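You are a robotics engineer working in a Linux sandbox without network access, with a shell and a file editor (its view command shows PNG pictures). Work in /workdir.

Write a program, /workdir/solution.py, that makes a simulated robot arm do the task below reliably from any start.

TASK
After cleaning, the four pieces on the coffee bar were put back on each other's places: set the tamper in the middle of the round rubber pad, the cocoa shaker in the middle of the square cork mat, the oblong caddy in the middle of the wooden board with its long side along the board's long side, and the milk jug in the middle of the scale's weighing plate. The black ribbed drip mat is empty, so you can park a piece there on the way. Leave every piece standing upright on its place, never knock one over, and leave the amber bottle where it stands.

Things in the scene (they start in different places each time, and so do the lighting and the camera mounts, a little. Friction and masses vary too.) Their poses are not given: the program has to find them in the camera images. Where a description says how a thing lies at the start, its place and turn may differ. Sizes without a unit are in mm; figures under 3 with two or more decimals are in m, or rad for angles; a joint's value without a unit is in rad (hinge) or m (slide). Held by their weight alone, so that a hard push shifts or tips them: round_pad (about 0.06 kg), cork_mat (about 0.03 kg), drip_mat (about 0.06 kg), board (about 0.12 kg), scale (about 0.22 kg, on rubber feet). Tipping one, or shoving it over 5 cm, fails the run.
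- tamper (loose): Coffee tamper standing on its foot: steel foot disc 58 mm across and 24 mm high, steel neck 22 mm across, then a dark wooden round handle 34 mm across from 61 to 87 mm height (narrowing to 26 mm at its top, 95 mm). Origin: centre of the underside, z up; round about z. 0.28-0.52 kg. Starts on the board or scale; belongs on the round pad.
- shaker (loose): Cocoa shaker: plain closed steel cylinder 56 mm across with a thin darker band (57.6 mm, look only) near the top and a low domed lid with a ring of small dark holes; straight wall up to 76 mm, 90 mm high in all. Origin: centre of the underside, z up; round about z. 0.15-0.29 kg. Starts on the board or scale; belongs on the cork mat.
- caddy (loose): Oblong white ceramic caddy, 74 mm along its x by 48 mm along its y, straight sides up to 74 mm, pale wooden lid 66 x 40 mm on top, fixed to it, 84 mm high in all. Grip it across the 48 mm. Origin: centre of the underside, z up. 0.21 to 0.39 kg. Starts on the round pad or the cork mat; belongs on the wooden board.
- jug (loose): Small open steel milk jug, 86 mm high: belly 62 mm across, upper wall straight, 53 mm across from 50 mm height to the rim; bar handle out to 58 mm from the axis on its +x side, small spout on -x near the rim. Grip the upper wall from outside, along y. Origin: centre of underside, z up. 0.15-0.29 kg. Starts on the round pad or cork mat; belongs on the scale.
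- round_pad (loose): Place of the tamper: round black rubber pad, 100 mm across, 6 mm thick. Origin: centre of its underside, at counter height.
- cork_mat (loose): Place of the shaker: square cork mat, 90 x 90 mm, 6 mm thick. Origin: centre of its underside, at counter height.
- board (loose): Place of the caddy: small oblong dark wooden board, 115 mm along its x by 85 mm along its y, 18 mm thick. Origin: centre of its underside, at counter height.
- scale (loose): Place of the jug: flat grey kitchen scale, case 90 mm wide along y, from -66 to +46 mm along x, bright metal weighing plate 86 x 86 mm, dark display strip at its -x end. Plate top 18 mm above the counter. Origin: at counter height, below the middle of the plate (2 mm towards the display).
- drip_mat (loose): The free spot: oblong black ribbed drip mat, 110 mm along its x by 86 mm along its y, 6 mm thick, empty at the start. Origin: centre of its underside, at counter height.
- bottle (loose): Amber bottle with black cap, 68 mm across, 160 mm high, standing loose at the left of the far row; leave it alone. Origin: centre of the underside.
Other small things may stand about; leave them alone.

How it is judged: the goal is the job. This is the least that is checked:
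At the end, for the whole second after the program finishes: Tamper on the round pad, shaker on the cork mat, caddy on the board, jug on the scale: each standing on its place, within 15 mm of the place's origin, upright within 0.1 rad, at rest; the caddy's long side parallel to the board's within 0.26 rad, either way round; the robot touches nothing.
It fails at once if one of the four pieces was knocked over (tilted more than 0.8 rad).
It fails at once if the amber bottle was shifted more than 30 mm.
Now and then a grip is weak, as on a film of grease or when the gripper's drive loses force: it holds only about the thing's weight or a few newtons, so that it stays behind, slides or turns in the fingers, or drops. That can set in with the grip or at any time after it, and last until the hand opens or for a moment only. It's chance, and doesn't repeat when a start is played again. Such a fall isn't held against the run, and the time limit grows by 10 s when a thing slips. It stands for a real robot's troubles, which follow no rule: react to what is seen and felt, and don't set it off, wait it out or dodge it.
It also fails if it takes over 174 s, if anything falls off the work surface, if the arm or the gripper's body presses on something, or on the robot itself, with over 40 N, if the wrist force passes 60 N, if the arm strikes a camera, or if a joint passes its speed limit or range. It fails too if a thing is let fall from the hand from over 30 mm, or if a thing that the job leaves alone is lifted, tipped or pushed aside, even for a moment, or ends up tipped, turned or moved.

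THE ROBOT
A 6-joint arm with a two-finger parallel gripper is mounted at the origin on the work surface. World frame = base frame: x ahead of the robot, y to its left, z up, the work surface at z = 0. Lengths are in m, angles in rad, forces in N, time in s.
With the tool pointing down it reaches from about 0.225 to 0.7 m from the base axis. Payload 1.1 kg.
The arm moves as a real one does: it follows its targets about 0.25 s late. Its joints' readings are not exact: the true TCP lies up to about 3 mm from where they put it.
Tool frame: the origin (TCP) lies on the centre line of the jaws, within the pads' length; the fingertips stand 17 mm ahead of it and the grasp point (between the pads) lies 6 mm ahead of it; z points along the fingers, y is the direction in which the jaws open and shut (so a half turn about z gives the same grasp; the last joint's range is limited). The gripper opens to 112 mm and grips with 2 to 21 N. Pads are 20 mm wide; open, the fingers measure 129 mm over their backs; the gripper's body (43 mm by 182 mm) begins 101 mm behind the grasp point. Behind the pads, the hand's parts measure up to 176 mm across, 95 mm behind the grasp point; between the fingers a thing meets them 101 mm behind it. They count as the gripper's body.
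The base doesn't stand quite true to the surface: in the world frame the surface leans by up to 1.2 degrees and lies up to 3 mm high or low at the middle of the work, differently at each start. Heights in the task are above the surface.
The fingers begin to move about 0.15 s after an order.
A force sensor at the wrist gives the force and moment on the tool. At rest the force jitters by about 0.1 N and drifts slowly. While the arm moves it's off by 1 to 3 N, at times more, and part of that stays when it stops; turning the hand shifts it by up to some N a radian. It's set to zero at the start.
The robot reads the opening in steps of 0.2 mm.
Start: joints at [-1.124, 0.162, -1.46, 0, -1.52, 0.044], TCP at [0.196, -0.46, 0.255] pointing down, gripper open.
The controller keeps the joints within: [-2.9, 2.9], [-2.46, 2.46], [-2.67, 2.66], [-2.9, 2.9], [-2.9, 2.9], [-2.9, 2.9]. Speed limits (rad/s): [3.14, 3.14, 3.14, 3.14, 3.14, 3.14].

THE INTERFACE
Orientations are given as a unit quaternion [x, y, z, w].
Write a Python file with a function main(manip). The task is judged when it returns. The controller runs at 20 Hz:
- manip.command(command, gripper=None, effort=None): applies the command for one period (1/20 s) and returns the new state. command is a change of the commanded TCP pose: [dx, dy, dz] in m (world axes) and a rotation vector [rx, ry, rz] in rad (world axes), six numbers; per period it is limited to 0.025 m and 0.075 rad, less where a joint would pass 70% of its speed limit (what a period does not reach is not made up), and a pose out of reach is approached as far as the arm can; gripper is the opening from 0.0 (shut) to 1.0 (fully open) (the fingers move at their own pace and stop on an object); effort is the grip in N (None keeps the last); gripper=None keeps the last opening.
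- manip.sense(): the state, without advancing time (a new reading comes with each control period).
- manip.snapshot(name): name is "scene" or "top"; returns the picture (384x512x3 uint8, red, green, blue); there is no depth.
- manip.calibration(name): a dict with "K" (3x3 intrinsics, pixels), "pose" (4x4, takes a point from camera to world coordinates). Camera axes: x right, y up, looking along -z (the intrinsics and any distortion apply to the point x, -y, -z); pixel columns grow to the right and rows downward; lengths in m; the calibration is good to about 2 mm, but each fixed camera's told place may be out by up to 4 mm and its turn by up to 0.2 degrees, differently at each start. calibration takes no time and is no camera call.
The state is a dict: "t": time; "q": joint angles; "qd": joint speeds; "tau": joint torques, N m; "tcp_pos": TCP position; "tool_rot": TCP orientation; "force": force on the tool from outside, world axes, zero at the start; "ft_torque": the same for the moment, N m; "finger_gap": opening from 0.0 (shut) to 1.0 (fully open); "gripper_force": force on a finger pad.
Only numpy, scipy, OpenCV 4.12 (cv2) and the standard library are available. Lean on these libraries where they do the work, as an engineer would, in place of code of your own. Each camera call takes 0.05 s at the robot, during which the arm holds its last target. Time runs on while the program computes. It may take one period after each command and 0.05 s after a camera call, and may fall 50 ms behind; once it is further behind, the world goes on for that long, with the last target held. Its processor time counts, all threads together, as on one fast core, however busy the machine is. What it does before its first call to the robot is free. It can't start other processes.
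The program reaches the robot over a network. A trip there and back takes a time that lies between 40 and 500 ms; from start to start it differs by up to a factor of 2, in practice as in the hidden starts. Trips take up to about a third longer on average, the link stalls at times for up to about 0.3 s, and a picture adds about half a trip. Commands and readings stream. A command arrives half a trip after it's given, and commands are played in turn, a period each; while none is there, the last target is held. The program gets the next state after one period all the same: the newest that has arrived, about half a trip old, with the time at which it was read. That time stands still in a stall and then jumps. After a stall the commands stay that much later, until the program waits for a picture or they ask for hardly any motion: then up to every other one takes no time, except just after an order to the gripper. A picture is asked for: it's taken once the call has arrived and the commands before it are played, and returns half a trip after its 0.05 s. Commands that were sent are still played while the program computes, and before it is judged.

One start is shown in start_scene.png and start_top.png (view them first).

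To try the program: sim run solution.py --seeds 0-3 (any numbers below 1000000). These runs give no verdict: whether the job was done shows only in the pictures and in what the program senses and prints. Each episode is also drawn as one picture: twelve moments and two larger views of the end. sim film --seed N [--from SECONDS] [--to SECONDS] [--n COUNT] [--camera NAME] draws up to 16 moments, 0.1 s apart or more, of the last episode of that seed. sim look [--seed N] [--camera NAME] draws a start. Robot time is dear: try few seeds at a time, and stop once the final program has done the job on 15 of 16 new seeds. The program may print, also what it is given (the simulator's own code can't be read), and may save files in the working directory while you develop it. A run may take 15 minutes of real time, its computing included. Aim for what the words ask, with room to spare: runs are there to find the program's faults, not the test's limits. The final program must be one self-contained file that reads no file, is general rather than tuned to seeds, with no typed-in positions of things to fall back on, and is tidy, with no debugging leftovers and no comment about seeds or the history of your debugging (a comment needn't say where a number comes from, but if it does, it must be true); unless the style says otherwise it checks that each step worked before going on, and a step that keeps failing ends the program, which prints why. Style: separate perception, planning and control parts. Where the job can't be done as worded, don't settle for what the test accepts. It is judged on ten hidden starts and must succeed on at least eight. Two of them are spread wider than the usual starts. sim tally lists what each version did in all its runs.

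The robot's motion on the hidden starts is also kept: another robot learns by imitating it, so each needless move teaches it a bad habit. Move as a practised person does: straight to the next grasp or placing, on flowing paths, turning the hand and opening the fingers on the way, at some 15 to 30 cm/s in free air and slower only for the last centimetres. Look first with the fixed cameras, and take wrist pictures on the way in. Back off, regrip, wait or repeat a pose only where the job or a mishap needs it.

View /workdir/start_scene.png

View /workdir/start_top.png

```bash
cd /workdir; ls -la; sim --help; sim run --help; sim look --help; sim film --help; nproc; python3 -c "import cv2,scipy,numpy;print(cv2.__version__,scipy.__version__,numpy.__version__)"
```

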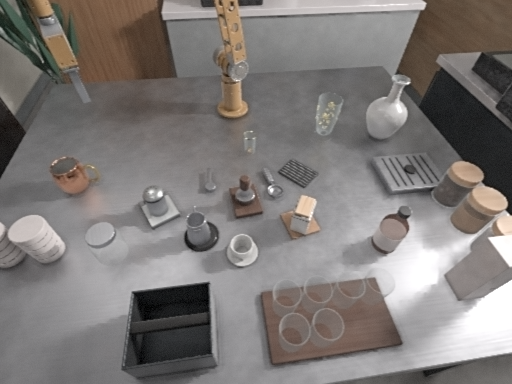

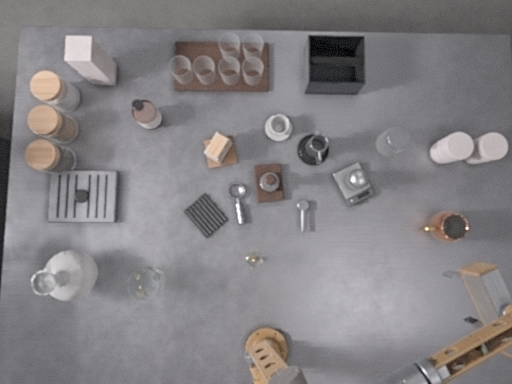

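```text
total 532
drwxr-xr-x  3 agent agent   4096 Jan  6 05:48 .
drwxr-xr-x 23 root  root    4096 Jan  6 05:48 ..
drwxr-xr-x  2 agent agent   4096 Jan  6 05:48 pics
-rw-r--r--  1 agent agent 262269 Jan  1  1970 start_scene.png
-rw-r--r--  1 agent agent 264300 Jan  1  1970 start_top.png
usage: sim [-h] {run,look,film,tally} ...

positional arguments:
  {run,look,film,tally}

options:
  -h, --help            show this help message and exit
usage: sim run [-h] [--seeds SEEDS] [--film] program

positional arguments:
  program

options:
  -h, --help     show this help message and exit
  --seeds SEEDS
  --film
usage: sim look [-h] [--seed SEED] [--camera CAMERA]

options:
  -h, --help       show this help message and exit
  --seed SEED
  --camera CAMERA
usage: sim film [-h] [--seed SEED] [--from START] [--to STOP] [--n N]
                [--camera CAMERA]

options:
  -h, --help       show this help message and exit
  --seed SEED
  --from START
  --to STOP
  --n N
  --camera CAMERA
4
4.12.0 1.16.1 2.3.5
```

```bash
cd /workdir; ls pics; mkdir -p data; cat > grab.py <<'E'
import numpy as np, cv2, pickle, time, os
def main(m):
    s=m.sense(); print(s)
    d={}
    for n in ("top","scene"):
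        d[n]=m.snapshot(n); d[n+'_cal']=m.calibration(n); print(d[n+'_cal'], m.sense()['t'])
    for n in ("top","scene"):
        d[n+'2']=m.snapshot(n)
    k=len(os.listdir('data'))
    pickle.dump(d,open('data/g%03d.pkl'%k,'wb'))
E
sim run grab.py --seeds 0-1; ls data pics; sim look --seed 2; sim tally
```

```text
seed 0: ran (2.17 s)
  peaks (forces smoothed over 0.04 s; joint_speed as a share of its limit): {'wrist_N': 0.05, 'joint_speed': 0.0}
  printed:
    {'t': 0.0, 'q': array([-1.12164973,  0.16149467, -1.45996802,  0.00288699, -1.52358302,
            0.0436775 ]), 'qd': array([ 0.00394397, -0.00095722, -0.0026741 , -0.00029021, -0.00182041,
           -0.00093636]), 'tau': array([-4.30641449e-02, -1.18530156e+01,  9.05559454e+00, -4.53179207e-01,
           -7.84055331e-02,  4.03087345e-03]), 'tcp_pos': array([ 0.19746561, -0.45820333,  0.25533366]), 'tool_rot': array([ 8.34958988e-01, -5.50307576e-01, -7.41746718e-04, -2.12353664e-03]), 'force': array([0., 0., 0.]), 'ft_torque': array([-7.68901609e-05, -1.08186913e-03,  6.54433887e-04]), 'gripper_force': 0.0, 'finger_gap': 1.000116487455197}
    {'K': array([[388.48356905,   0.        , 263.0962177 ],
           [  0.        , 388.48356905, 182.26391818],
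           [  0.        ,   0.        ,   1.        ]]), 'pose': array([[-0.0059195 ,  0.99367534, -0.11213508,  0.38665881],
           [-0.99994254, -0.00688419, -0.00821766,  0.00224494],
           [-0.00893765,  0.11207999,  0.99365899,  1.18065398],
           [ 0.        ,  0.        ,  0.        ,  1.        ]])} 0.15
    {'K': array([[293.52921681,   0.        , 254.88755205],
           [  0.        , 293.52921681, 191.56704216],
           [  0.        ,   0.        ,   1.        ]]), 'pose': array([[ 0.12157832, -0.79417191,  0.59540716,  1.03075699],
           [ 0.99246837,  0.08819456, -0.08501912, -0.04891685],
           [ 0.01500813,  0.60125925,  0.79891305,  0.74806254],
           [ 0.        ,  0.        ,  0.        ,  1.        ]])} 0.3833
seed 1: ran (2.16 s)
  peaks (forces smoothed over 0.04 s; joint_speed as a share of its limit): {'wrist_N': 0.47, 'joint_speed': 0.01}
  printed:
    {'t': 0.0, 'q': array([-1.126695  ,  0.16471183, -1.46647274,  0.00265845, -1.51760091,
            0.0448292 ]), 'qd': array([-0.00389077, -0.0100863 ,  0.01573456, -0.00830142, -0.00263855,
            0.00110788]), 'tau': array([ 1.92095651e-01, -9.81557057e+00,  7.68869332e+00, -3.78918392e-01,
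           -1.14265926e-01,  9.35443663e-03]), 'tcp_pos': array([ 0.1950317 , -0.45910135,  0.25089166]), 'tool_rot': array([ 0.83324318, -0.5528934 , -0.00239958, -0.00298953]), 'force': array([0., 0., 0.]), 'ft_torque': array([0.01253948, 0.00835917, 0.00472501]), 'gripper_force': 0.0, 'finger_gap': 1.000116487455197}
    {'K': array([[388.48356905,   0.        , 263.0962177 ],
           [  0.        , 388.48356905, 182.26391818],
           [  0.        ,   0.        ,   1.        ]]), 'pose': array([[-2.01414531e-02,  9.94256285e-01, -1.05113088e-01,
             3.91129412e-01],
           [-9.99797064e-01, -2.00708553e-02,  1.72948612e-03,
             2.65240565e-02],
           [-3.90157127e-04,  1.05126591e-01,  9.94458771e-01,
             1.20271563e+00],
           [ 0.00000000e+00,  0.00000000e+00,  0.00000000e+00,
             1.00000000e+00]])} 0.15
    {'K': array([[293.52921681,   0.        , 254.88755205],
           [  0.        , 293.52921681, 191.56704216],
           [  0.        ,   0.        ,   1.        ]]), 'pose': array([[ 0.17679667, -0.75981941,  0.6256336 ,  1.04409355],
           [ 0.98424502,  0.13508573, -0.11407713, -0.06181051],
           [ 0.00216384,  0.63594521,  0.77173118,  0.7010451 ],
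           [ 0.        ,  0.        ,  0.        ,  1.        ]])} 0.375
2 run
data:
g000.pkl
g001.pkl

pics:
picture: /workdir/pics/look_1.png
version 1, grab.py: 2 runs, on seeds 0-1; peak wrist force 0 N, highest fall 0 mm, largest shift of a thing to be left alone 0 mm
The program as it stands hasn't run.
```

```bash
cd /workdir; sed -i 's/; print(s)//; s/; print(d\[n.*//' grab.py; sim run grab.py --seeds 2-15 | grep -c ran; cat > v.py <<'E'
import pickle,cv2,numpy as np,sys
k=int(sys.argv[1]); d=pickle.load(open('data/g%03d.pkl'%k,'rb'))
print(d['top_cal'].keys())
a=cv2.resize(d['top'],None,fx=3,fy=3,interpolation=cv2.INTER_CUBIC)
b=cv2.resize(d['scene'],None,fx=3,fy=3,interpolation=cv2.INTER_CUBIC)
cv2.imwrite('pics/a.png',a[...,::-1]);cv2.imwrite('pics/b.png',b[...,::-1])
print(np.std(d['top'].astype(float)-d['top2'],axis=(0,1)))
E
python3 v.py 0; ls pics data
```

View /workdir/pics/a.png

View /workdir/pics/b.png

View /workdir/pics/look_1.png

```text
14
dict_keys(['K', 'pose'])
[3.16838409 3.1737186  3.16997465]
data:
g000.pkl
g001.pkl
g002.pkl
g003.pkl
g004.pkl
g005.pkl
g006.pkl
g007.pkl
g008.pkl
g009.pkl
g010.pkl
g011.pkl
g012.pkl
g013.pkl
g014.pkl
g015.pkl

pics:
a.png
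b.png
look_1.png
```

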